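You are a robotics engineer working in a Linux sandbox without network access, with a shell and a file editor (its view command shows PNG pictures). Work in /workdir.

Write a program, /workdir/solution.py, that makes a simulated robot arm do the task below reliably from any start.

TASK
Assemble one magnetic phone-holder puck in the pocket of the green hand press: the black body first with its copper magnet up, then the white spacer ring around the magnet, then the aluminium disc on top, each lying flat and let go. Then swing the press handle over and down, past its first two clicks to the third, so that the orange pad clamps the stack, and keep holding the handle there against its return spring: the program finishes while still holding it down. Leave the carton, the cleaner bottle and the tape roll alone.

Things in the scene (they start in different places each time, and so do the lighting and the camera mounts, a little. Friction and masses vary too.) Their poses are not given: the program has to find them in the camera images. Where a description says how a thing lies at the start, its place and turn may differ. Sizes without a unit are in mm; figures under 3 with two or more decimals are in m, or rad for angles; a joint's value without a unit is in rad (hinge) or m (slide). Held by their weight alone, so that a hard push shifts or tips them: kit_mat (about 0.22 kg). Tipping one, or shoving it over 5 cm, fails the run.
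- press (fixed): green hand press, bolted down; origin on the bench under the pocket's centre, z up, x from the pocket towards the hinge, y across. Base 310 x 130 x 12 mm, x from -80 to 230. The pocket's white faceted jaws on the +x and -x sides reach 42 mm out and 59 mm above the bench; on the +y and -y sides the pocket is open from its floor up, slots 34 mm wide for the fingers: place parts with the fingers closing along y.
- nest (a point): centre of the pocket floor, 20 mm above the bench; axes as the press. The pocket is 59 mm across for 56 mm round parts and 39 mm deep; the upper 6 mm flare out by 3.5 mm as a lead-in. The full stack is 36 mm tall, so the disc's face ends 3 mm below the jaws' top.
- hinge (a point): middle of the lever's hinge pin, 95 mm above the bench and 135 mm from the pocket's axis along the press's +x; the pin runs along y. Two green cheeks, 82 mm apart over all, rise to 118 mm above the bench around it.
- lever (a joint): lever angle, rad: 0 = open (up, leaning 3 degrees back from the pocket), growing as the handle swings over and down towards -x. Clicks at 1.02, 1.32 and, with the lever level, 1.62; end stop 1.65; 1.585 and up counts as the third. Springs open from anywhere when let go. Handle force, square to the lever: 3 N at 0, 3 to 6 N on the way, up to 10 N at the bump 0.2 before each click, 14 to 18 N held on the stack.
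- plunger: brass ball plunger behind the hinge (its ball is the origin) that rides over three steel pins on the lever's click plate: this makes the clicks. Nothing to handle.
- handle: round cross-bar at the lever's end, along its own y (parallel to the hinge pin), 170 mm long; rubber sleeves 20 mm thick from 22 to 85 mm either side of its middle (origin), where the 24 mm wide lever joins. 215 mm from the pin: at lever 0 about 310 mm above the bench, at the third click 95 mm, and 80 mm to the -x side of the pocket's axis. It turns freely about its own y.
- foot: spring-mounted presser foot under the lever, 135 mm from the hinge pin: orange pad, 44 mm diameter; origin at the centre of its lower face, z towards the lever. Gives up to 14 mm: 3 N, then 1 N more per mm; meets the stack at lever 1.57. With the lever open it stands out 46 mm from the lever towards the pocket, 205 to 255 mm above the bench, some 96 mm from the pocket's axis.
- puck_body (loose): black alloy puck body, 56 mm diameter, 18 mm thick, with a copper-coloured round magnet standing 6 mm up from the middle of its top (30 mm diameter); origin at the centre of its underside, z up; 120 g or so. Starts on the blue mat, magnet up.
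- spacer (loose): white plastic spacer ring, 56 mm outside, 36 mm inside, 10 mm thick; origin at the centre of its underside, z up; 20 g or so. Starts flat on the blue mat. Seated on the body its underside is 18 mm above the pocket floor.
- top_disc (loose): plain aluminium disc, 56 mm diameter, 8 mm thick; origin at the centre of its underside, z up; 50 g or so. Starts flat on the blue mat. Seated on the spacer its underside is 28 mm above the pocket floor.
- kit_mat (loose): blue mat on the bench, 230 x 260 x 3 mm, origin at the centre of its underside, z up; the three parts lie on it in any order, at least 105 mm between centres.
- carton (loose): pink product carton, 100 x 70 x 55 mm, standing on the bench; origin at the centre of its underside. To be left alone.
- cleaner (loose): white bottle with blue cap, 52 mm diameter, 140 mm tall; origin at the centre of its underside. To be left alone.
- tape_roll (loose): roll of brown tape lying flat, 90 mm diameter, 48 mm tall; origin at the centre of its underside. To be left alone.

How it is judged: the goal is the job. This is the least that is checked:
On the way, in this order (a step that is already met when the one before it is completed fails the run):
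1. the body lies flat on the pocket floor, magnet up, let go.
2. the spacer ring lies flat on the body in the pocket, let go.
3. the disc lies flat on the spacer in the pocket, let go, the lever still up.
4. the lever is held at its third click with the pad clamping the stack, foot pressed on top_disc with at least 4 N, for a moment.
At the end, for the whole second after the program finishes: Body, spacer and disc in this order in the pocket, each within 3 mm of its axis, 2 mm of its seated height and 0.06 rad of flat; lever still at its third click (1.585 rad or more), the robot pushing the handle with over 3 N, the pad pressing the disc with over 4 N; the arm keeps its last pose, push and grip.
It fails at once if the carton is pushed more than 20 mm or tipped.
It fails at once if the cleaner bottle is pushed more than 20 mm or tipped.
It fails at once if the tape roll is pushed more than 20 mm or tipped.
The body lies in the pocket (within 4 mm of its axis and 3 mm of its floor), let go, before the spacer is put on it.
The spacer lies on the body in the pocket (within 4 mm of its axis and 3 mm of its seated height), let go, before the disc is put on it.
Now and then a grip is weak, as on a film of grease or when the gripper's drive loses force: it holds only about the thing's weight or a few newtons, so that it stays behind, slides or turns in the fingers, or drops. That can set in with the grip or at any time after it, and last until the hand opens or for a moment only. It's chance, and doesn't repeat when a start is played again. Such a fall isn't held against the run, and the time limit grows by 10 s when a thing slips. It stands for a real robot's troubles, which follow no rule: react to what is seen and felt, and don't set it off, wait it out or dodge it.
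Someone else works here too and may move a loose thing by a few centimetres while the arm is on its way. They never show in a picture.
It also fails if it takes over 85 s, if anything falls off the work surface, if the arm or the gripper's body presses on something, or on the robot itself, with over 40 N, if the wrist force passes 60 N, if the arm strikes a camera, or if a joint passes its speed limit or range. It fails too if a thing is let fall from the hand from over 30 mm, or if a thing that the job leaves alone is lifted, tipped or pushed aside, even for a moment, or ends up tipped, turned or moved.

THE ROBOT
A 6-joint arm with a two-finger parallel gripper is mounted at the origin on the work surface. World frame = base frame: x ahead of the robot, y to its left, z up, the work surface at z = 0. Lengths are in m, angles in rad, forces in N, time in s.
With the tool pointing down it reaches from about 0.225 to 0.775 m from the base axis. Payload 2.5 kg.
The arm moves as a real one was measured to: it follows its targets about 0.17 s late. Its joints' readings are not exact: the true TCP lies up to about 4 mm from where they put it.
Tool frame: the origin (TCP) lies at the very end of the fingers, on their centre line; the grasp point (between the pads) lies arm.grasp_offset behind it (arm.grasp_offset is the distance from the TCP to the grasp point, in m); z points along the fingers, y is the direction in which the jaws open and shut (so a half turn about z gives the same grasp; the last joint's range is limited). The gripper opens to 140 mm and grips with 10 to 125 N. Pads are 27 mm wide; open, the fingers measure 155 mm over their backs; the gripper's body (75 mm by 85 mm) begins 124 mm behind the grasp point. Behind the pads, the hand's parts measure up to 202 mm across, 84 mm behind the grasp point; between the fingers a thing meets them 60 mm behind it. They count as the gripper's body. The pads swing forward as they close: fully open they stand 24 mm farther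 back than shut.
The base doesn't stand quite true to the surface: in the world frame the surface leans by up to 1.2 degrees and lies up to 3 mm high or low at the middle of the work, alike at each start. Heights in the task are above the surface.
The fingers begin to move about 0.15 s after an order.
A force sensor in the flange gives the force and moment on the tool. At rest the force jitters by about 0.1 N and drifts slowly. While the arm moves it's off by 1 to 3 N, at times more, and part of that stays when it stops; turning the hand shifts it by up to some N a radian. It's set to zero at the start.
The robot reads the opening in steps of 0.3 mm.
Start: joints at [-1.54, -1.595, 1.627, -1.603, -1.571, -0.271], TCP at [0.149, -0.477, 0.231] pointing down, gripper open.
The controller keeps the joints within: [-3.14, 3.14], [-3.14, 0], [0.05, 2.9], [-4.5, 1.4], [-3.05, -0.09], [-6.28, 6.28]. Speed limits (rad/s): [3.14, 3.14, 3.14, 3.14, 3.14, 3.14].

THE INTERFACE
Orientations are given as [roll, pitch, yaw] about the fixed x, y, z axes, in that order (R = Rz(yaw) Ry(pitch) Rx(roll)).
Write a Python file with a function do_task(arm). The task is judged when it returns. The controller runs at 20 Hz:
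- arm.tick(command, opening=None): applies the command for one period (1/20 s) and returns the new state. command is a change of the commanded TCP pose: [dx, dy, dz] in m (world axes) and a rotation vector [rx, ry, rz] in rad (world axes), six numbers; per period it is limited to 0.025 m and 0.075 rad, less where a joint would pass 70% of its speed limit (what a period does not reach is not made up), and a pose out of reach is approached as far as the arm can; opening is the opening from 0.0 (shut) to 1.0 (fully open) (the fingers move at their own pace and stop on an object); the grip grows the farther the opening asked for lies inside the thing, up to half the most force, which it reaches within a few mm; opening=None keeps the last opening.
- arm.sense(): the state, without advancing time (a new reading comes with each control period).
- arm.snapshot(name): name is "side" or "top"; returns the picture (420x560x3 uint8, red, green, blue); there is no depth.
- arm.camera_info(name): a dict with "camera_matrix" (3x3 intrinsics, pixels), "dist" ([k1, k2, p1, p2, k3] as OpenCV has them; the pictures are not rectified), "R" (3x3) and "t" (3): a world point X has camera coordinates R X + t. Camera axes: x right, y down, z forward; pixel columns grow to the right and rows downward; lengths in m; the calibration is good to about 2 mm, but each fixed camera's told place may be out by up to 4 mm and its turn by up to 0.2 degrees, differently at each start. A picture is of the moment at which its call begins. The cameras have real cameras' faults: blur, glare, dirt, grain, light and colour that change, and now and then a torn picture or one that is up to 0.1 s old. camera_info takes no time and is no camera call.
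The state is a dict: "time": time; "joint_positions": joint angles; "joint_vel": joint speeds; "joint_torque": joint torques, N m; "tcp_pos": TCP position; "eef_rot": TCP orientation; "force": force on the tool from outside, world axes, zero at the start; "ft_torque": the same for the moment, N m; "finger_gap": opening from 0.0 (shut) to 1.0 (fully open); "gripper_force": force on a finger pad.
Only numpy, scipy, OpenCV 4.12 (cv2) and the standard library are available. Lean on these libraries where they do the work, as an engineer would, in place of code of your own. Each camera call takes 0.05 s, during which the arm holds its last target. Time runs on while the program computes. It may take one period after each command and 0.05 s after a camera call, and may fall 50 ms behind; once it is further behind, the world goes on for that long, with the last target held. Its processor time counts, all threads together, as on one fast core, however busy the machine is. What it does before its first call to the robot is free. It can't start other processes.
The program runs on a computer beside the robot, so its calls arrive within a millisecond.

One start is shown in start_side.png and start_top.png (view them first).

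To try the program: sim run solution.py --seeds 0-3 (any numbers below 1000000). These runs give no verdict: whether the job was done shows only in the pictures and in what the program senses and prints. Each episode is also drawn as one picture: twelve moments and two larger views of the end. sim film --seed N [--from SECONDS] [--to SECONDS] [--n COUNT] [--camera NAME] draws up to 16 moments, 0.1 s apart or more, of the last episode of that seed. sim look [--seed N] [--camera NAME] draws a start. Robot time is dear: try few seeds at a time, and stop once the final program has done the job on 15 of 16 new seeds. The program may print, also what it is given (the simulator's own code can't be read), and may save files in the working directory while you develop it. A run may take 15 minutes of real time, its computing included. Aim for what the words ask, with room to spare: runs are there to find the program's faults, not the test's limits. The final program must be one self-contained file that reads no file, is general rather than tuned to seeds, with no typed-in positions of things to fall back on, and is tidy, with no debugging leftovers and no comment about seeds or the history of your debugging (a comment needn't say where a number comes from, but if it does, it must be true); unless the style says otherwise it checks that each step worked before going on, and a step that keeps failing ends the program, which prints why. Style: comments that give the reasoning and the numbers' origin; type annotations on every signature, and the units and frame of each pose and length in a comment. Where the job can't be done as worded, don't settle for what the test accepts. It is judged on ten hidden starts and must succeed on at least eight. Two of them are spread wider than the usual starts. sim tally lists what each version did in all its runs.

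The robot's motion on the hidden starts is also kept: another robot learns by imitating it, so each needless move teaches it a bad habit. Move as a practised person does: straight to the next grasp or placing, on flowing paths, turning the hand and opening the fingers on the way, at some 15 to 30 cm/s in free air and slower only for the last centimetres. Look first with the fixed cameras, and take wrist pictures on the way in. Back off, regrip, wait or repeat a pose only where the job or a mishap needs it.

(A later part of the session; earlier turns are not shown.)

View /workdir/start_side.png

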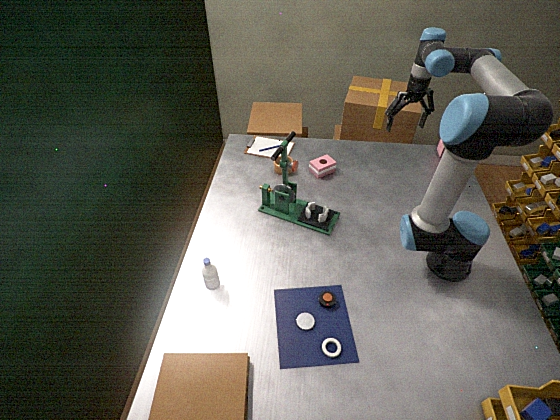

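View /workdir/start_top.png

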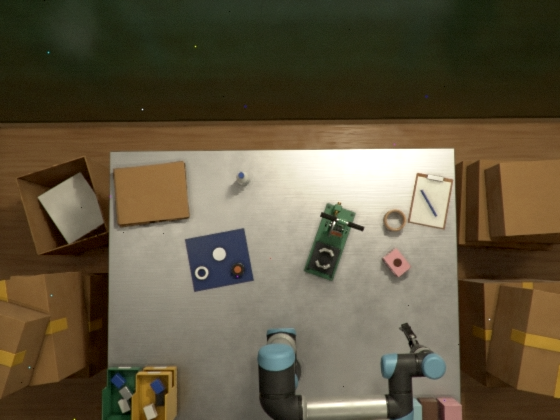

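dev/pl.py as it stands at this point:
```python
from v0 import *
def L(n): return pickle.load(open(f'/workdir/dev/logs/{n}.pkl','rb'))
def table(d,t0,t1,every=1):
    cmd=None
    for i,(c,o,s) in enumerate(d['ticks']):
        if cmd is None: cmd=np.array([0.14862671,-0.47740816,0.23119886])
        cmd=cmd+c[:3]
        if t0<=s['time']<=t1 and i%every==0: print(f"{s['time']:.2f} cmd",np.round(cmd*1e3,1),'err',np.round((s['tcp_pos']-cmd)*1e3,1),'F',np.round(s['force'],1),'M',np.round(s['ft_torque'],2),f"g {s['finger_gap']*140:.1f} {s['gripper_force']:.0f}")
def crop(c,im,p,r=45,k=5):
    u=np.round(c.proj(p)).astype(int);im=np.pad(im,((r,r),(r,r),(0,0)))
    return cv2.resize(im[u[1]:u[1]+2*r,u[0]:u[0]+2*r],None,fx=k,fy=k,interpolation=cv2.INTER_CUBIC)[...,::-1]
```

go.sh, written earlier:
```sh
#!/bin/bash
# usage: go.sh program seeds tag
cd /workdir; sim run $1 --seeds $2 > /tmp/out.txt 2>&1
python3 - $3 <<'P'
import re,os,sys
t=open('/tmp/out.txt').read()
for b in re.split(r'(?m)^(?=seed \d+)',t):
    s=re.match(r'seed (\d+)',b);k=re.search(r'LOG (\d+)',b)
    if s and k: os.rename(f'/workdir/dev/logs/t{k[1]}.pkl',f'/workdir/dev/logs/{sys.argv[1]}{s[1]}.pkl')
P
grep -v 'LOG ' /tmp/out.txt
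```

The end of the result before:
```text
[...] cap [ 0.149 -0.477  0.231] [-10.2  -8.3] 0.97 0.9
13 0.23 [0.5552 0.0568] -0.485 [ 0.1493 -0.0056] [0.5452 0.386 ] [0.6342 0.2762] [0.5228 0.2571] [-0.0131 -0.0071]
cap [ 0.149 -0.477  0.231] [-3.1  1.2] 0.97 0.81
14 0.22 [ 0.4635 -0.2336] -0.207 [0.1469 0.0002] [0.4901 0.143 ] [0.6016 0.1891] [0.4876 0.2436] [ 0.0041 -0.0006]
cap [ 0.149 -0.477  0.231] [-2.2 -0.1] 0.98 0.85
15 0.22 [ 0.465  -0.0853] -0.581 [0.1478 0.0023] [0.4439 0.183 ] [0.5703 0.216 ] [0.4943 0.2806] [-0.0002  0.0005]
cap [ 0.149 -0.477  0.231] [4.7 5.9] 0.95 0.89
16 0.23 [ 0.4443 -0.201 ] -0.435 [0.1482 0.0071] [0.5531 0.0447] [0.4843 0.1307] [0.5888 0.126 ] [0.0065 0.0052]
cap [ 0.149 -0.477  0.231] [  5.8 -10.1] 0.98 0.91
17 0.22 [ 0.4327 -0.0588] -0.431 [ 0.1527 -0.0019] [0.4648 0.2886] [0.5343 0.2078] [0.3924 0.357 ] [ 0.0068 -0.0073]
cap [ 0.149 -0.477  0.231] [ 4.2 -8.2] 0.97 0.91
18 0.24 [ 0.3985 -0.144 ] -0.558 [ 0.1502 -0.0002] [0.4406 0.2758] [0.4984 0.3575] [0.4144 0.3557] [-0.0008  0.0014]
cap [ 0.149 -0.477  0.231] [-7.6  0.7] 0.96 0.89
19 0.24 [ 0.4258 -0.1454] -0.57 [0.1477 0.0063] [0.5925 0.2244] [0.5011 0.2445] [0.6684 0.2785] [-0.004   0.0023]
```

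```bash
cd /workdir; dev/go.sh dev/run.py 0-1 a
```

```text
seed 0: ran (30.89 s, 0.29 s of it while the program computed)
  peaks (forces smoothed over 0.04 s; joint_speed as a share of its limit): {'wrist_N': 32.51, 'joint_speed': 0.51}
  printed:
    cap [ 0.149 -0.477  0.231] [-2.  -8.2] 0.98 0.91
    cap [0.532 0.209 0.072] [-1.1 -4.9] 0.9 0.96
    cap [0.538 0.219 0.057] [-0.9 -4.8] 0.92 0.96
    cap [0.539 0.222 0.031] [-1.2 -4.6] 0.92 0.96
    cap [0.539 0.223 0.016] [-1.1 -4.7] 0.92 0.96
    picked body 5.0167 [539.9 228.2   3. ] mat -2.7 0.052486000000000005
    cap [ 0.43  -0.057  0.096] [-1.3 -6. ] 0.97 0.92
    cap [ 0.426 -0.067  0.083] [-1.3 -6.2] 0.98 0.83
    cap [ 0.425 -0.068  0.075] [-1.6 -6.1] 0.97 0.83
    placed body 9.2667 depth-seat -0.7 corr [-0.1  0.7  0. ] [ 8.700e-01  1.130e+00  1.989e+01  5.000e-02  1.800e-01 -1.000e-02]
    cap [0.42  0.372 0.056] [-1.5 -4.2] 0.95 0.86
    cap [0.42  0.374 0.026] [-1.4 -4.1] 0.95 0.86
    cap [0.419 0.374 0.011] [-1.8 -4.9] 0.95 0.85
    picked spacer 12.8167 [420.9 379.4   3. ] mat -0.7 0.052486000000000005
    placed spacer 16.6667 depth-seat -0.2 corr [-0.7 -0.1  0. ] [-0.84  1.21 17.14  0.18  0.43  0.  ]
    cap [0.437 0.232 0.064] [-0.9 -5.2] 0.91 0.9
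    cap [0.437 0.235 0.033] [-1.2 -5. ] 0.91 0.91
    cap [0.437 0.235 0.012] [-1.2 -5.3] 0.91 0.92
    cap [0.437 0.235 0.012] [-1.4 -4.7] 0.91 0.92
    picked disc 20.1667 [438.6 239.9   3. ] mat -1.7 0.05216
    placed disc 23.2167 depth-seat 0.1 corr [-0.9 -0.1  0. ] [-1.800e-01  4.900e-01  1.839e+01  3.000e-02 -2.000e-02  1.000e-02]
    handle 26.5667 0.016626000000000002 [-13.1   7.2   7.2   1.9   3.1  -0.5]
      0.004 -14.5 [ 0.  -0.8  2.2] 16.6
      0.005 -12.0 [ 0.  -0.3  1.5] 16.6
      0.008 -5.3 [-0.1 -0.3 -1.1] 16.6
      0.014 4.0 [-0.2 -0.2 -4.4] 16.6
      0.026 3.2 [-0.1 -0.4 -2.7] 16.6
      0.044 2.2 [-0.  -0.2 -2.2] 16.6
      0.069 3.5 [ 0.   1.  -1.6] 16.6
      0.099 3.5 [-0.  -0.4  1. ] 16.6
      0.134 4.7 [-0.2 -0.6  2.3] 16.6
      0.173 4.9 [-0.4  1.1  3.1] 16.6
      0.214 4.2 [-0.7  1.8  4.1] 16.6
      0.257 3.6 [-1.5 -0.6  7.2] 16.6
      0.300 3.8 [-2.2 -0.2  8.8] 16.6
      0.344 4.7 [-3.1  0.3 10.4] 16.6
      0.388 4.2 [-4.1  1.3 11.9] 16.6
      0.432 3.8 [-5.5 -0.2 13.8] 16.6
      0.477 4.2 [-7.4 -0.9 16.4] 16.6
      0.521 4.4 [-9.1  0.  18.1] 16.6
      0.566 5.5 [-10.    1.   17.8] 16.6
      0.612 4.7 [-10.6  -0.5  17. ] 16.6
      0.657 5.5 [-11.4  -0.5  16.6] 16.6
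      0.703 4.3 [-11.1  -1.4  14.7] 16.6
      0.748 4.5 [-10.7  -0.7  12.9] 16.6
      0.793 9.2 [-11.2  -0.6  12.5] 16.6
      0.837 8.3 [-10.3  -0.3  10.4] 16.6
      0.883 7.4 [-9.8 -2.9  9.1] 16.6
      0.929 6.8 [-8.2 -2.2  6.9] 16.6
      0.975 5.4 [-8.6 -2.3  6.6] 16.6
      1.021 5.3 [-8.9 -0.7  6.2] 16.6
      1.066 7.8 [-10.8  -1.6   6.8] 16.6
      1.110 9.9 [-14.2  -1.8   8.1] 16.6
      1.155 8.9 [-13.3  -0.2   6.9] 16.6
      1.201 7.4 [-14.   -1.7   6.4] 16.6
      1.244 5.9 [-12.1  -2.8   4.9] 16.6
      1.286 6.5 [-10.   -1.9   3.6] 16.6
      1.325 6.3 [-8.2 -1.9  2.6] 16.6
      1.361 8.9 [-8.2 -3.   2.3] 16.6
      1.395 11.2 [-7.7 -2.9  1.9] 16.6
      1.426 10.3 [-6.5 -3.8  1.4] 16.6
      1.455 9.9 [-4.5 -2.1  0.9] 16.6
      1.482 9.3 [-4.  -1.3  0.7] 16.6
      1.505 9.5 [-2.9 -1.1  0.4] 16.6
      1.527 9.0 [-2.6 -0.3  0.3] 16.6
      1.545 8.9 [-2.3 -1.9  0.2] 16.6
      1.561 7.9 [-1.5 -2.   0.1] 16.6
      1.574 8.5 [-2.2 -1.3  0.2] 16.6
      1.585 10.9 [-2.5 -1.4  0.2] 16.6
      1.593 12.2 [-2.3 -0.3  0.1] 16.6
      1.599 12.8 [-2.6 -0.5  0.1] 16.6
      1.606 12.7 [-2.8 -1.3  0.1] 16.6
      1.611 12.8 [-2.8 -0.8  0.1] 16.6
    end 29.5167 [-4.   1.4 13.8 -0.3  0.5 -0.2] [-0.00524086 -0.00067905  0.00546085]
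seed 1: ran (30.98 s, 0.18 s of it while the program computed)
  peaks (forces smoothed over 0.04 s; joint_speed as a share of its limit): {'wrist_N': 24.82, 'joint_speed': 0.4}
  printed:
    cap [ 0.149 -0.477  0.231] [  8.3 -11. ] 0.98 0.92
    cap [0.495 0.204 0.065] [10.5 -7.5] 0.87 0.9
    cap [0.497 0.208 0.043] [10.6 -7.3] 0.88 0.9
    cap [0.498 0.21  0.019] [10.4 -7.4] 0.88 0.89
    cap [0.498 0.21  0.019] [10.3 -7.2] 0.88 0.89
    picked body 4.9333 [488.5 218.8   3. ] mat -2.6 0.052486000000000005
    cap [ 0.514 -0.082  0.095] [ 9.9 -8.1] 0.97 0.94
    cap [ 0.514 -0.09   0.08 ] [10.1 -8.2] 0.96 0.94
    cap [ 0.514 -0.091  0.073] [ 9.9 -8.2] 0.96 0.94
    placed body 9.1333 depth-seat -2.1 corr [-0.5  0.2  0. ] [ 7.10e-01 -4.30e-01  1.43e+01  7.00e-02 -3.10e-01 -1.00e-02]
    cap [0.626 0.195 0.082] [10.6 -6.8] 0.92 0.94
    cap [0.634 0.203 0.05 ] [10.8 -6.5] 0.93 0.94
    cap [0.634 0.204 0.02 ] [10.7 -6.8] 0.93 0.95
    cap [0.634 0.204 0.011] [10.7 -6.6] 0.93 0.94
    picked spacer 12.6333 [624.1 211.3   3. ] mat -3.8 0.052486000000000005
    placed spacer 16.1333 depth-seat 0.3 corr [-0.6  0.2  0. ] [ 2.000e-02  1.100e-01  1.471e+01  4.000e-02 -2.200e-01 -1.000e-02]
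    cap [0.602 0.319 0.07 ] [10.7 -6.5] 0.82 0.91
    cap [0.603 0.325 0.043] [10.8 -6.4] 0.83 0.91
    cap [0.603 0.325 0.016] [10.4 -6.8] 0.83 0.92
    cap [0.603 0.325 0.007] [10.4 -6.9] 0.83 0.92
    picked disc 19.7333 [592.5 331.7   3. ] mat -2.9 0.05216
    placed disc 23.4333 depth-seat -3.7 corr [-0.  0.  0.] [-1.    0.98  9.38  0.22  0.17 -0.02]
    handle 26.7333 0.017278 [-5.1  1.   4.5  0.5  0.7 -0.6]
      0.001 -4.0 [0.1 0.8 2.8] 17.3
      0.002 -2.0 [0.1 0.6 2.3] 17.3
      0.005 2.9 [0.  0.4 0.8] 17.3
      0.012 2.9 [0.1 0.7 2.1] 17.3
      0.025 3.2 [0.1 1.3 2. ] 17.3
      0.043 3.1 [0.  2.1 3.1] 17.3
      0.068 3.5 [-0.   0.9  3.1] 17.3
      0.098 4.1 [-0.2  0.8  4.1] 17.3
      0.133 3.0 [-0.4  1.7  4.6] 17.3
      0.172 3.7 [-0.8  2.5  6.2] 17.3
      0.214 3.0 [-1.   1.9  6.4] 17.3
      0.257 4.5 [-1.4  2.6  6.9] 17.3
      0.300 4.3 [-2.2  3.5  8.8] 17.3
      0.344 3.7 [-2.4  3.   8.1] 17.3
      0.389 4.2 [-3.2  3.1  9.3] 17.3
      0.433 5.9 [-4.1  2.8 10.3] 17.3
      0.478 4.6 [-4.9  3.9 10.8] 17.3
      0.522 5.4 [-5.2  3.  10.2] 17.3
      0.567 6.5 [-7.   2.6 12.4] 17.3
      0.612 4.7 [-7.   2.7 11.2] 17.3
      0.657 5.3 [-8.7  3.  12.6] 17.3
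      0.702 6.8 [-9.3  3.2 12.3] 17.3
      0.748 6.4 [-9.4  2.4 11.3] 17.3
      0.792 10.1 [-10.    2.8  11.2] 17.3
      0.837 8.8 [-9.3  2.3  9.4] 17.3
      0.882 8.1 [-9.8  3.7  9.1] 17.3
      0.929 8.0 [-9.8  2.8  8.3] 17.3
      0.975 8.0 [-9.5  3.5  7.4] 17.3
      1.021 5.9 [-9.2  2.3  6.4] 17.3
      1.065 8.5 [-9.7  1.7  6.2] 17.3
      1.110 11.6 [-12.    0.7   6.9] 17.3
      1.155 10.5 [-10.4   1.    5.5] 17.3
      1.200 9.0 [-10.3  -0.1   4.8] 17.3
      1.244 7.4 [-8.6  0.2  3.6] 17.3
      1.285 8.2 [-6.6  1.1  2.4] 17.3
      1.325 10.3 [-4.3  1.2  1.5] 17.3
      1.361 9.7 [-5.   0.5  1.5] 17.3
      1.395 11.9 [-7.5  0.6  1.9] 17.3
      1.426 11.2 [-6.3  2.2  1.4] 17.3
      1.455 11.1 [-5.9  1.4  1.1] 17.3
      1.482 11.7 [-3.1  1.9  0.5] 17.3
      1.506 10.0 [-3.1  1.8  0.4] 17.3
      1.527 10.8 [-1.9  0.4  0.3] 17.3
      1.546 9.7 [-2.1  0.7  0.2] 17.3
      1.562 9.3 [-1.6  0.8  0.1] 17.3
      1.574 12.0 [-1.   0.7  0.1] 17.3
      1.585 11.9 [-1.7  0.4  0.1] 17.3
      1.593 12.4 [-2.3  0.9  0.1] 17.3
      1.599 13.2 [-3.2  1.3  0.1] 17.3
      1.605 12.8 [-3.1  0.7  0.1] 17.3
      1.611 13.2 [-3.2  1.   0.1] 17.3
    end 29.6833 [-3.3  1.7 15.9  0.4  0.8 -0.8] [-0.00416128  0.00139665  0.00454808]
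seed 0 drawn, picture: /workdir/pics/film_23_0.png
seed 1 drawn, picture: /workdir/pics/film_23_1.png
2 run
```

View /workdir/pics/film_23_0.png

```bash
cd /workdir; cat > /tmp/a.py <<'E'
import sys;sys.path.insert(0,'dev')
from pl import *
d=L('a1');table(d,19,23.7)
d=L('a0');print();table(d,26.2,27.4,2)
from scipy.spatial.transform import Rotation as R
for c,o,s in d['ticks']:
    if 26.2<s['time']<29.9 and round(s['time']*20)%6==0: print(s['time'],s['eef_rot'],s['tcp_pos'])
E
python3 /tmp/a.py
```

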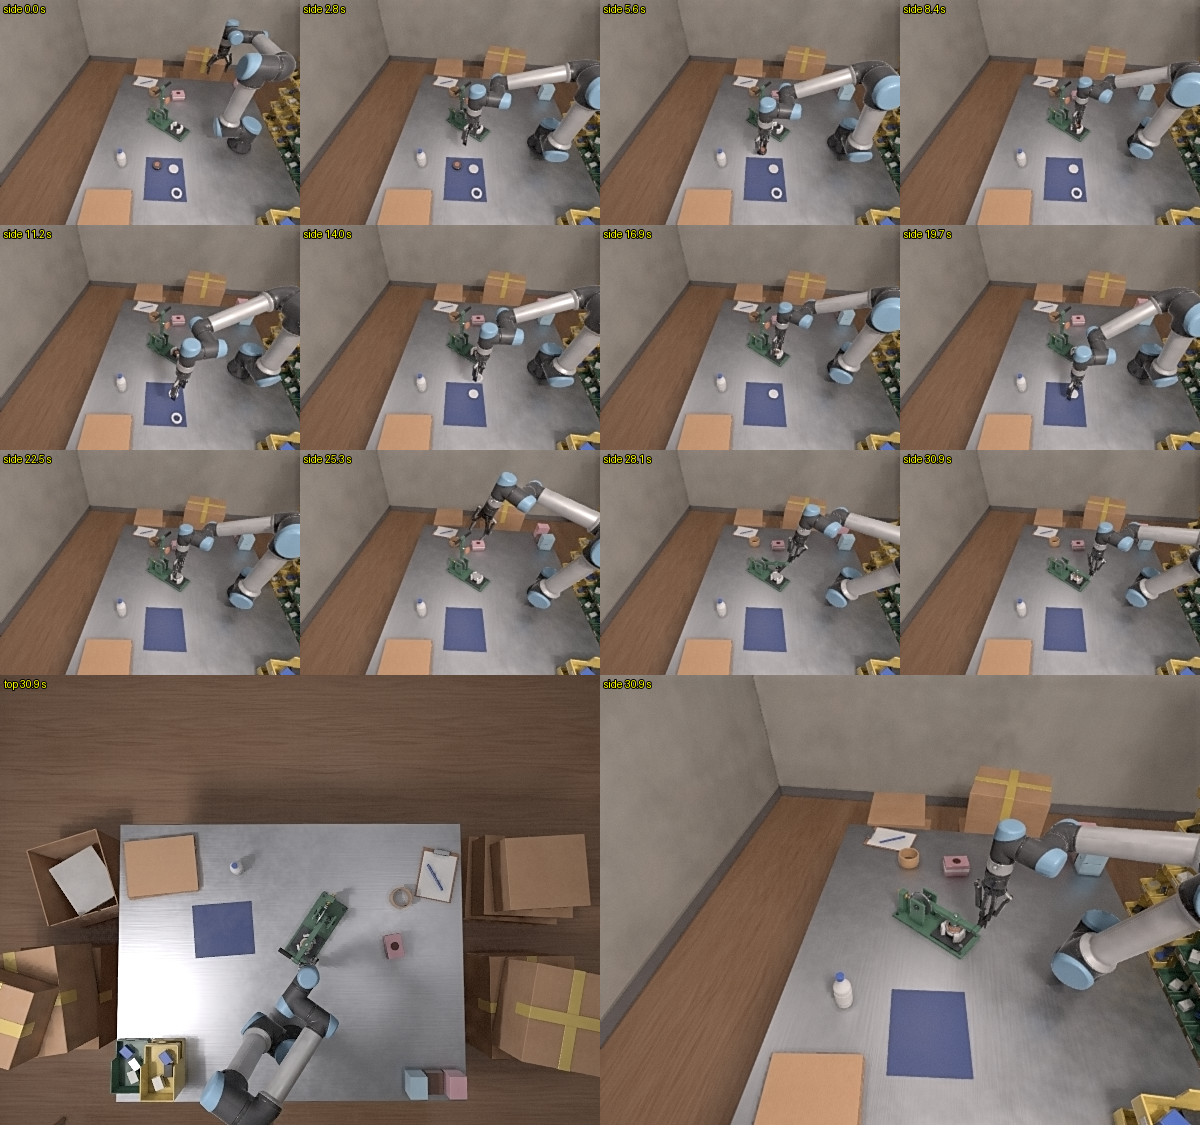

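```text
19.08 cmd [603.1 325.1   0.3] err [0.  0.1 2.9] F [ 3.1  7.  -0.3] M [ 0.05 -0.02  0.13] g 86.1 0
19.13 cmd [603.1 325.1  -0.6] err [0.1 0.1 2.8] F [ 3.   6.9 -0. ] M [ 0.04 -0.03  0.12] g 86.1 0
19.18 cmd [603.1 325.1  -1.5] err [0.1 0.1 2.8] F [2.3 6.9 0.2] M [ 0.04 -0.02  0.13] g 86.1 0
19.23 cmd [603.1 325.1  -2.4] err [0.1 0.  2.8] F [ 3.5  6.8 -0. ] M [ 0.04 -0.03  0.13] g 86.1 0
19.28 cmd [603.1 325.1  -3.3] err [0.  0.  2.8] F [ 3.3  7.3 -0.2] M [ 0.04 -0.03  0.12] g 86.1 0
19.33 cmd [603.1 325.1  -4.2] err [0.  0.  2.8] F [2.9 7.  0.4] M [ 0.04 -0.01  0.14] g 86.1 0
19.38 cmd [603.1 325.1  -5.1] err [ 0.  -0.   2.8] F [3.4 7.2 0.2] M [ 0.04 -0.02  0.14] g 86.1 0
19.43 cmd [603.1 325.1  -6. ] err [0.1 0.1 3. ] F [ 1.4  6.1 10.7] M [0.02 0.57 0.13] g 86.1 5
19.48 cmd [603.1 325.1   4.6] err [ 0.6  0.3 -7.6] F [ 1.   5.7 15.5] M [-0.02  0.82  0.04] g 86.1 8
19.53 cmd [603.1 325.1   4.6] err [ 0.4  0.1 -6.9] F [ 3.1  6.4 -1.5] M [0.02 0.02 0.12] g 86.1 0
19.58 cmd [603.1 325.1   4.6] err [-0.  -0.  -5.1] F [ 2.9  6.9 -0.2] M [ 0.03 -0.    0.13] g 86.1 0
19.63 cmd [603.1 325.1   4.6] err [ 0.1  0.  -3. ] F [2.7 7.1 0.1] M [ 0.04 -0.02  0.13] g 76.0 0
19.68 cmd [603.1 325.1   4.6] err [ 0.1  0.  -1.7] F [ 1.9  7.  -0. ] M [ 0.04 -0.02  0.13] g 63.6 0
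19.73 cmd [603.1 325.1   4.6] err [ 0.2  0.  -0.8] F [1.5 6.5 9.8] M [-0.16  0.43  0.12] g 52.2 47
19.78 cmd [603.1 325.    5.8] err [ 0.2  0.1 -1.5] F [ 2.8  6.6 -0.6] M [ 0.04 -0.01  0.13] g 51.2 63
19.83 cmd [603.1 324.9   8.1] err [ 0.   0.1 -3.6] F [ 2.9  7.1 -1.6] M [ 0.04 -0.    0.13] g 51.2 63
19.88 cmd [602.9 324.4  12.4] err [ 0.   0.6 -7.2] F [ 3.1  7.2 -1.4] M [ 0.05 -0.01  0.12] g 51.2 63
19.93 cmd [602.6 322.9  18.3] err [  0.2   2.  -11.5] F [ 2.7  7.2 -1.7] M [ 0.07 -0.02  0.12] g 51.2 63
19.98 cmd [601.9 319.7  25.5] err [  0.8   4.7 -15.8] F [ 1.8  7.7 -1.2] M [ 0.1  -0.01  0.13] g 53.5 31
20.03 cmd [600.8 314.4  33.4] err [  1.7   9.  -19.5] F [ 2.3  8.  -1.7] M [ 0.14 -0.04  0.13] g 54.4 17
20.08 cmd [599.1 306.5  41.4] err [  3.   14.7 -22. ] F [ 2.   8.9 -1.4] M [ 0.18 -0.05  0.13] g 54.4 15
20.13 cmd [596.8 296.   49. ] err [  4.5  21.4 -23. ] F [ 2.1  9.2 -0.5] M [ 0.22 -0.05  0.15] g 54.4 15
20.18 cmd [594.2 284.   55.6] err [  5.9  27.7 -22.6] F [ 3.   9.  -0.1] M [ 0.24 -0.06  0.13] g 54.4 14
20.23 cmd [591.5 271.4  61.1] err [  7.1  32.5 -20.7] F [ 3.7 10.7 -0.4] M [ 0.21 -0.04  0.13] g 54.4 14
20.28 cmd [588.7 258.5  65.6] err [  8.   35.9 -18.3] F [ 2.3  9.1 -0.5] M [ 0.16 -0.04  0.14] g 54.4 14
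20.33 cmd [585.8 245.3  69.5] err [  8.7  38.1 -15.9] F [ 3.1  7.5 -0.5] M [ 0.12 -0.03  0.14] g 54.4 14
20.38 cmd [582.9 232.   72.8] err [  9.1  39.5 -13.7] F [4.4 6.8 0.4] M [ 0.09 -0.04  0.14] g 54.4 14
20.43 cmd [580.  218.6  75.7] err [  9.4  40.5 -11.7] F [ 4.2  9.1 -2.1] M [ 0.07 -0.03  0.14] g 54.4 14
20.48 cmd [577.1 205.2  78.2] err [  9.6  41.1 -10.1] F [ 3.3  7.7 -1.9] M [ 0.07 -0.02  0.14] g 54.4 14
20.53 cmd [574.2 191.6  80.3] err [ 9.7 41.6 -8.6] F [3.4 8.5 0.5] M [ 0.05 -0.03  0.13] g 54.4 14
20.58 cmd [571.2 178.1  82.2] err [ 9.8 41.8 -7.4] F [ 2.   5.8 -0.7] M [ 0.05 -0.02  0.14] g 54.4 14
20.63 cmd [568.3 164.5  83.8] err [ 9.9 42.1 -6.4] F [ 2.4  6.5 -0.7] M [ 0.05 -0.03  0.13] g 54.4 14
20.68 cmd [565.4 150.9  85.2] err [ 9.9 42.2 -5.5] F [2.  7.1 0.5] M [ 0.04 -0.02  0.13] g 54.4 14
20.73 cmd [562.4 137.2  86.4] err [ 9.9 42.3 -4.8] F [ 3.2  7.3 -0.3] M [ 0.05 -0.01  0.14] g 54.4 14
20.78 cmd [559.4 123.6  87.4] err [ 9.9 42.4 -4.1] F [3.  6.6 0.2] M [ 0.04 -0.01  0.13] g 54.4 14
20.83 cmd [556.5 109.9  88.3] err [ 9.9 42.4 -3.5] F [2.8 6.3 0.2] M [ 0.04 -0.    0.14] g 54.4 14
20.88 cmd [553.5  96.3  89.1] err [ 9.9 42.5 -3.1] F [ 1.2  5.2 -0.7] M [ 0.04 -0.01  0.14] g 54.4 14
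20.93 cmd [550.6  82.6  89.9] err [ 9.9 42.5 -2.8] F [ 3.3  6.2 -1.1] M [ 0.04 -0.02  0.14] g 54.4 14
20.98 cmd [547.6  69.   90.7] err [ 9.9 42.5 -2.6] F [ 3.2  7.  -1.1] M [ 0.04 -0.02  0.14] g 54.4 14
21.03 cmd [544.7  55.3  91.4] err [ 9.9 42.6 -2.4] F [ 3.2  7.7 -1.1] M [ 0.05 -0.01  0.13] g 54.4 14
21.08 cmd [541.7  41.6  92. ] err [ 9.9 42.6 -2.2] F [ 2.2  6.4 -1.4] M [ 0.04 -0.02  0.14] g 54.4 14
21.13 cmd [538.7  27.9  92.6] err [ 9.9 42.6 -2. ] F [ 2.4  8.8 -1.5] M [ 0.04 -0.01  0.14] g 54.4 14
21.18 cmd [535.8  14.3  93.1] err [ 9.9 42.6 -1.8] F [ 1.9  7.9 -2.9] M [ 0.04 -0.02  0.14] g 54.4 14
21.23 cmd [532.8   0.6  93.5] err [ 9.9 42.6 -1.6] F [ 1.2  7.2 -2. ] M [ 0.04 -0.02  0.14] g 54.4 14
21.28 cmd [530.  -12.6  93.7] err [ 9.8 42.2 -1.3] F [ 3.9  7.5 -2. ] M [ 0.04 -0.02  0.14] g 54.4 14
21.33 cmd [527.3 -24.8  93.9] err [ 9.5 40.8 -1. ] F [ 3.3  7.6 -0.8] M [ 0.01 -0.01  0.14] g 54.4 14
21.38 cmd [524.9 -36.   93.8] err [ 9.1 38.8 -0.6] F [ 2.8  6.  -1. ] M [-0.01 -0.01  0.14] g 54.4 14
21.43 cmd [522.7 -46.3  93.7] err [ 8.5 36.3 -0.2] F [ 3.5  6.9 -0.2] M [-0.03 -0.    0.14] g 54.4 14
21.48 cmd [520.6 -55.5  93.3] err [ 7.9 33.6  0.3] F [ 3.   7.  -2.1] M [-0.03 -0.    0.13] g 54.4 14
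21.53 cmd [518.9 -63.8  92.9] err [ 7.2 30.7  0.7] F [1.4 7.5 0.1] M [-0.04  0.    0.15] g 54.4 14
21.58 cmd [517.3 -71.1  92.2] err [ 6.5 27.7  1.2] F [ 2.1  6.4 -0.8] M [-0.04  0.    0.13] g 54.4 14
21.63 cmd [515.9 -77.4  91.4] err [ 5.7 24.7  1.7] F [ 3.6  6.4 -0.6] M [-0.04 -0.    0.13] g 54.4 14
21.68 cmd [514.8 -82.7  90.3] err [ 5.  21.6  2.3] F [3.9 6.9 0.5] M [-0.05  0.01  0.14] g 54.4 14
21.73 cmd [513.9 -86.9  89. ] err [ 4.3 18.4  3. ] F [3.1 5.7 1.3] M [-0.06  0.01  0.14] g 54.4 14
21.78 cmd [513.2 -89.8  87.2] err [ 3.5 14.9  3.9] F [ 3.1  7.  -0.5] M [-0.05  0.01  0.15] g 54.4 14
21.83 cmd [513.  -90.8  84.9] err [ 2.5 10.7  5.1] F [3.  6.8 0.6] M [-0.07  0.    0.14] g 54.4 14
21.88 cmd [513.  -90.9  81.1] err [1.6 6.6 7.4] F [ 2.3  6.3 -0.2] M [-0.08  0.01  0.13] g 54.4 14
21.93 cmd [513.  -90.9  75.8] err [ 0.9  3.8 10.8] F [ 2.9  7.  -0.6] M [-0.06  0.01  0.13] g 54.4 14
21.98 cmd [513.  -90.9  70.8] err [ 0.6  2.1 12.9] F [ 2.4  6.5 -0. ] M [-0.02  0.    0.13] g 54.4 14
22.03 cmd [513.  -90.9  66.8] err [ 0.4  1.1 13.2] F [ 3.   7.5 -0.9] M [-0.   -0.01  0.14] g 54.4 14
22.08 cmd [513.  -90.9  63.8] err [ 0.2  0.6 11.9] F [ 3.5  7.4 -0.7] M [ 0.01 -0.02  0.13] g 54.4 14
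22.13 cmd [513.  -90.9  61.8] err [0.1 0.4 9.9] F [ 3.4  7.7 -1.4] M [ 0.03 -0.01  0.13] g 54.4 14
22.18 cmd [513.  -90.9  61.1] err [-0.   0.2  7.1] F [ 3.   7.9 -1. ] M [ 0.03 -0.02  0.14] g 54.4 14
22.23 cmd [513.  -90.9  60.2] err [-0.1  0.2  5.2] F [ 3.7  7.3 -1. ] M [ 0.03 -0.02  0.14] g 54.4 14
22.28 cmd [513.  -90.9  59.3] err [-0.1  0.1  4.1] F [ 3.3  7.1 -0.2] M [ 0.03 -0.03  0.12] g 54.4 14
22.33 cmd [513.  -90.9  58.4] err [-0.1  0.1  3.5] F [ 2.8  7.4 -0.1] M [ 0.04 -0.02  0.14] g 54.4 14
22.38 cmd [513.  -90.9  57.5] err [-0.1  0.   3.2] F [ 2.8  6.9 -0.4] M [ 0.04 -0.02  0.13] g 54.4 14
22.43 cmd [513.  -90.9  56.6] err [-0.1  0.   3. ] F [ 3.1  7.1 -0.4] M [ 0.03 -0.01  0.13] g 54.4 14
22.48 cmd [513.  -90.9  55.7] err [-0.1  0.   2.9] F [ 3.2  7.2 -0.3] M [ 0.04 -0.02  0.14] g 54.4 14
22.53 cmd [513.  -90.9  54.8] err [-0.1  0.   2.8] F [ 2.8  7.6 -0.2] M [ 0.04 -0.02  0.13] g 54.4 14
22.58 cmd [513.  -90.9  53.9] err [-0.1  0.   2.8] F [3.3 7.6 0.1] M [ 0.04 -0.02  0.13] g 54.4 14
22.63 cmd [513.  -90.9  53. ] err [-0.1  0.   2.8] F [ 2.5  7.1 -0.1] M [ 0.04 -0.02  0.13] g 54.4 14
22.68 cmd [513.  -90.9  52.1] err [-0.1  0.   2.8] F [3.1 7.1 0.1] M [ 0.03 -0.02  0.14] g 54.4 14
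22.73 cmd [513.  -90.9  51.2] err [-0.   0.   2.8] F [ 2.9  6.9 -0.6] M [ 0.04 -0.02  0.14] g 54.4 14
22.78 cmd [513.  -90.9  50.3] err [-0.   0.   2.8] F [3.  7.5 0. ] M [ 0.03 -0.02  0.13] g 54.4 14
22.83 cmd [513.  -90.9  49.4] err [-0.1  0.   2.8] F [ 3.2  7.4 -0.2] M [ 0.04 -0.02  0.14] g 54.4 14
22.88 cmd [513.  -90.9  48.5] err [-0.1  0.   2.8] F [ 3.1  7.8 -0.3] M [ 0.04 -0.02  0.14] g 54.4 14
22.93 cmd [513.  -90.9  47.6] err [-0.   0.   2.8] F [ 3.5  7.8 -0. ] M [ 0.04 -0.02  0.13] g 54.4 14
22.98 cmd [513.  -90.9  46.7] err [-0.1  0.   2.8] F [3.2 7.4 0.1] M [ 0.03 -0.02  0.14] g 54.4 14
23.03 cmd [513.  -90.9  45.8] err [-0.   0.   2.8] F [ 2.8  7.6 -0.6] M [ 0.04 -0.03  0.14] g 54.4 14
23.08 cmd [513.  -90.9  44.9] err [-0.1  0.   2.8] F [ 3.   8.2 -0.5] M [ 0.04 -0.02  0.15] g 54.4 14
23.13 cmd [513.  -90.9  44. ] err [ 0.  -0.   2.9] F [2.6 7.7 1.5] M [ 0.13 -0.01  0.13] g 54.8 15
23.18 cmd [513.  -90.9  43.1] err [ 0.1 -0.   2.9] F [3.  7.7 2.1] M [ 0.15 -0.02  0.14] g 54.8 15
23.23 cmd [513.  -90.9  42.2] err [ 0.2 -0.1  3.1] F [3.3 7.3 5.6] M [ 0.12 -0.01  0.13] g 54.8 14
23.28 cmd [513.  -90.9  44.6] err [ 0.4 -0.1  0. ] F [2.3 9.2 9.2] M [0.24 0.11 0.12] g 55.1 15
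23.33 cmd [513.  -90.8  43.9] err [ 0.5 -0.1  0.4] F [2.6 8.7 9.2] M [0.25 0.13 0.11] g 55.1 15
23.38 cmd [513.  -90.8  43.7] err [ 0.5 -0.1  0.8] F [2.8 8.6 8.2] M [0.22 0.11 0.11] g 55.1 14
23.43 cmd [513.  -90.8  43.7] err [ 0.5 -0.2  0.7] F [2.3 8.7 8.3] M [0.24 0.15 0.11] g 55.1 14
23.48 cmd [513.  -90.8  44.4] err [ 0.5 -0.2 -0. ] F [2.5 8.6 8.8] M [0.25 0.16 0.11] g 55.1 14
23.53 cmd [513.  -90.8  44.4] err [ 0.5 -0.1  0. ] F [2.8 8.2 7.3] M [0.18 0.06 0.12] g 55.1 14
23.58 cmd [513.  -90.8  44.4] err [ 0.4 -0.1  0.2] F [2.5 8.5 6.6] M [0.13 0.03 0.11] g 55.1 14
23.63 cmd [513.  -90.8  44.4] err [ 0.2 -0.1  0.1] F [ 2.4  7.1 -0. ] M [0.04 0.   0.13] g 64.9 0
23.68 cmd [513.  -90.8  45.5] err [ 0.  -0.  -1.1] F [2.8 7.7 0.1] M [ 0.04 -0.02  0.13] g 77.6 0

26.27 cmd [ 523.6 -200.1  291. ] err [-0.4  0.2  0.9] F [-11.5 -16.5  -2.1] M [-0.21  0.96 -0.06] g 86.1 0
26.37 cmd [ 523.6 -200.1  291. ] err [-0.1  0.1  0.3] F [-11.4 -16.9  -2. ] M [-0.22  0.95 -0.06] g 63.6 0
26.47 cmd [ 523.6 -200.1  291. ] err [-0.   0.   0.1] F [-11.2 -16.5  -1.8] M [-0.21  0.96 -0.06] g 38.8 0
26.57 cmd [ 523.6 -200.1  291. ] err [-0.7  0.4 -0.6] F [-24.2  -9.9   5.7] M [ 1.69  4.05 -0.55] g 16.6 61
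26.67 cmd [ 520.2 -197.9  291.1] err [ 2.4 -1.7 -0.5] F [-21.3 -10.7   0.6] M [ 1.47  3.69 -0.56] g 16.6 61
26.77 cmd [ 512.2 -192.6  291.2] err [ 8.7 -5.9 -0.4] F [ -8.  -19.3  -6. ] M [-0.49  0.32 -0.49] g 16.6 61
26.87 cmd [ 499.7 -184.2  290.4] err [ 15.7 -10.6   0.4] F [ -9.5 -18.4  -3.7] M [-0.67  0.04 -0.5 ] g 16.6 61
26.97 cmd [ 483.7 -173.5  287.9] err [ 21.9 -14.8   2.7] F [ -8.5 -19.3  -0.3] M [-0.84 -0.24 -0.49] g 16.6 61
27.07 cmd [ 467.6 -162.8  283.7] err [ 24.5 -16.5   5.7] F [ -6.8 -18.6   2.2] M [-0.99 -0.44 -0.49] g 16.6 62
27.17 cmd [ 452.  -152.4  277.9] err [ 25.  -16.9   8.7] F [ -9.8 -18.7   6.5] M [-1.06 -0.5  -0.49] g 16.6 62
27.27 cmd [ 436.8 -142.2  270.7] err [ 24.9 -16.7  11.5] F [ -9.8 -17.5  10.3] M [-1.08 -0.36 -0.5 ] g 16.6 62
27.37 cmd [ 422.1 -132.4  262.1] err [ 24.2 -16.4  14.1] F [-12.9 -16.1  13.7] M [-0.92  0.03 -0.5 ] g 16.6 63
26.4167 [2.7917 0.     0.9825] [ 0.5235 -0.2001  0.2911]
26.7167 [2.7945 0.0001 0.9821] [ 0.5221 -0.1992  0.2906]
27.0167 [ 2.82   -0.0001  0.9819] [ 0.4992 -0.184   0.2902]
27.3167 [2.8723 0.0001 0.9819] [ 0.4539 -0.1538  0.2794]
27.6167 [2.9306 0.0005 0.982 ] [ 0.4099 -0.1245  0.2541]
27.9167 [2.9906 0.0006 0.9819] [ 0.3725 -0.0997  0.216 ]
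28.2167 [3.0504 0.0007 0.9821] [ 0.345  -0.0816  0.1677]
28.5167 [3.0988 0.0007 0.9819] [ 0.3308 -0.0724  0.1224]
28.8167 [3.1279 0.0005 0.9819] [ 0.3264 -0.0696  0.0938]
29.1167 [3.1386 0.0005 0.9819] [ 0.3257 -0.0692  0.0831]
29.4167 [3.1416 0.0005 0.9819] [ 0.3256 -0.0691  0.0802]
```

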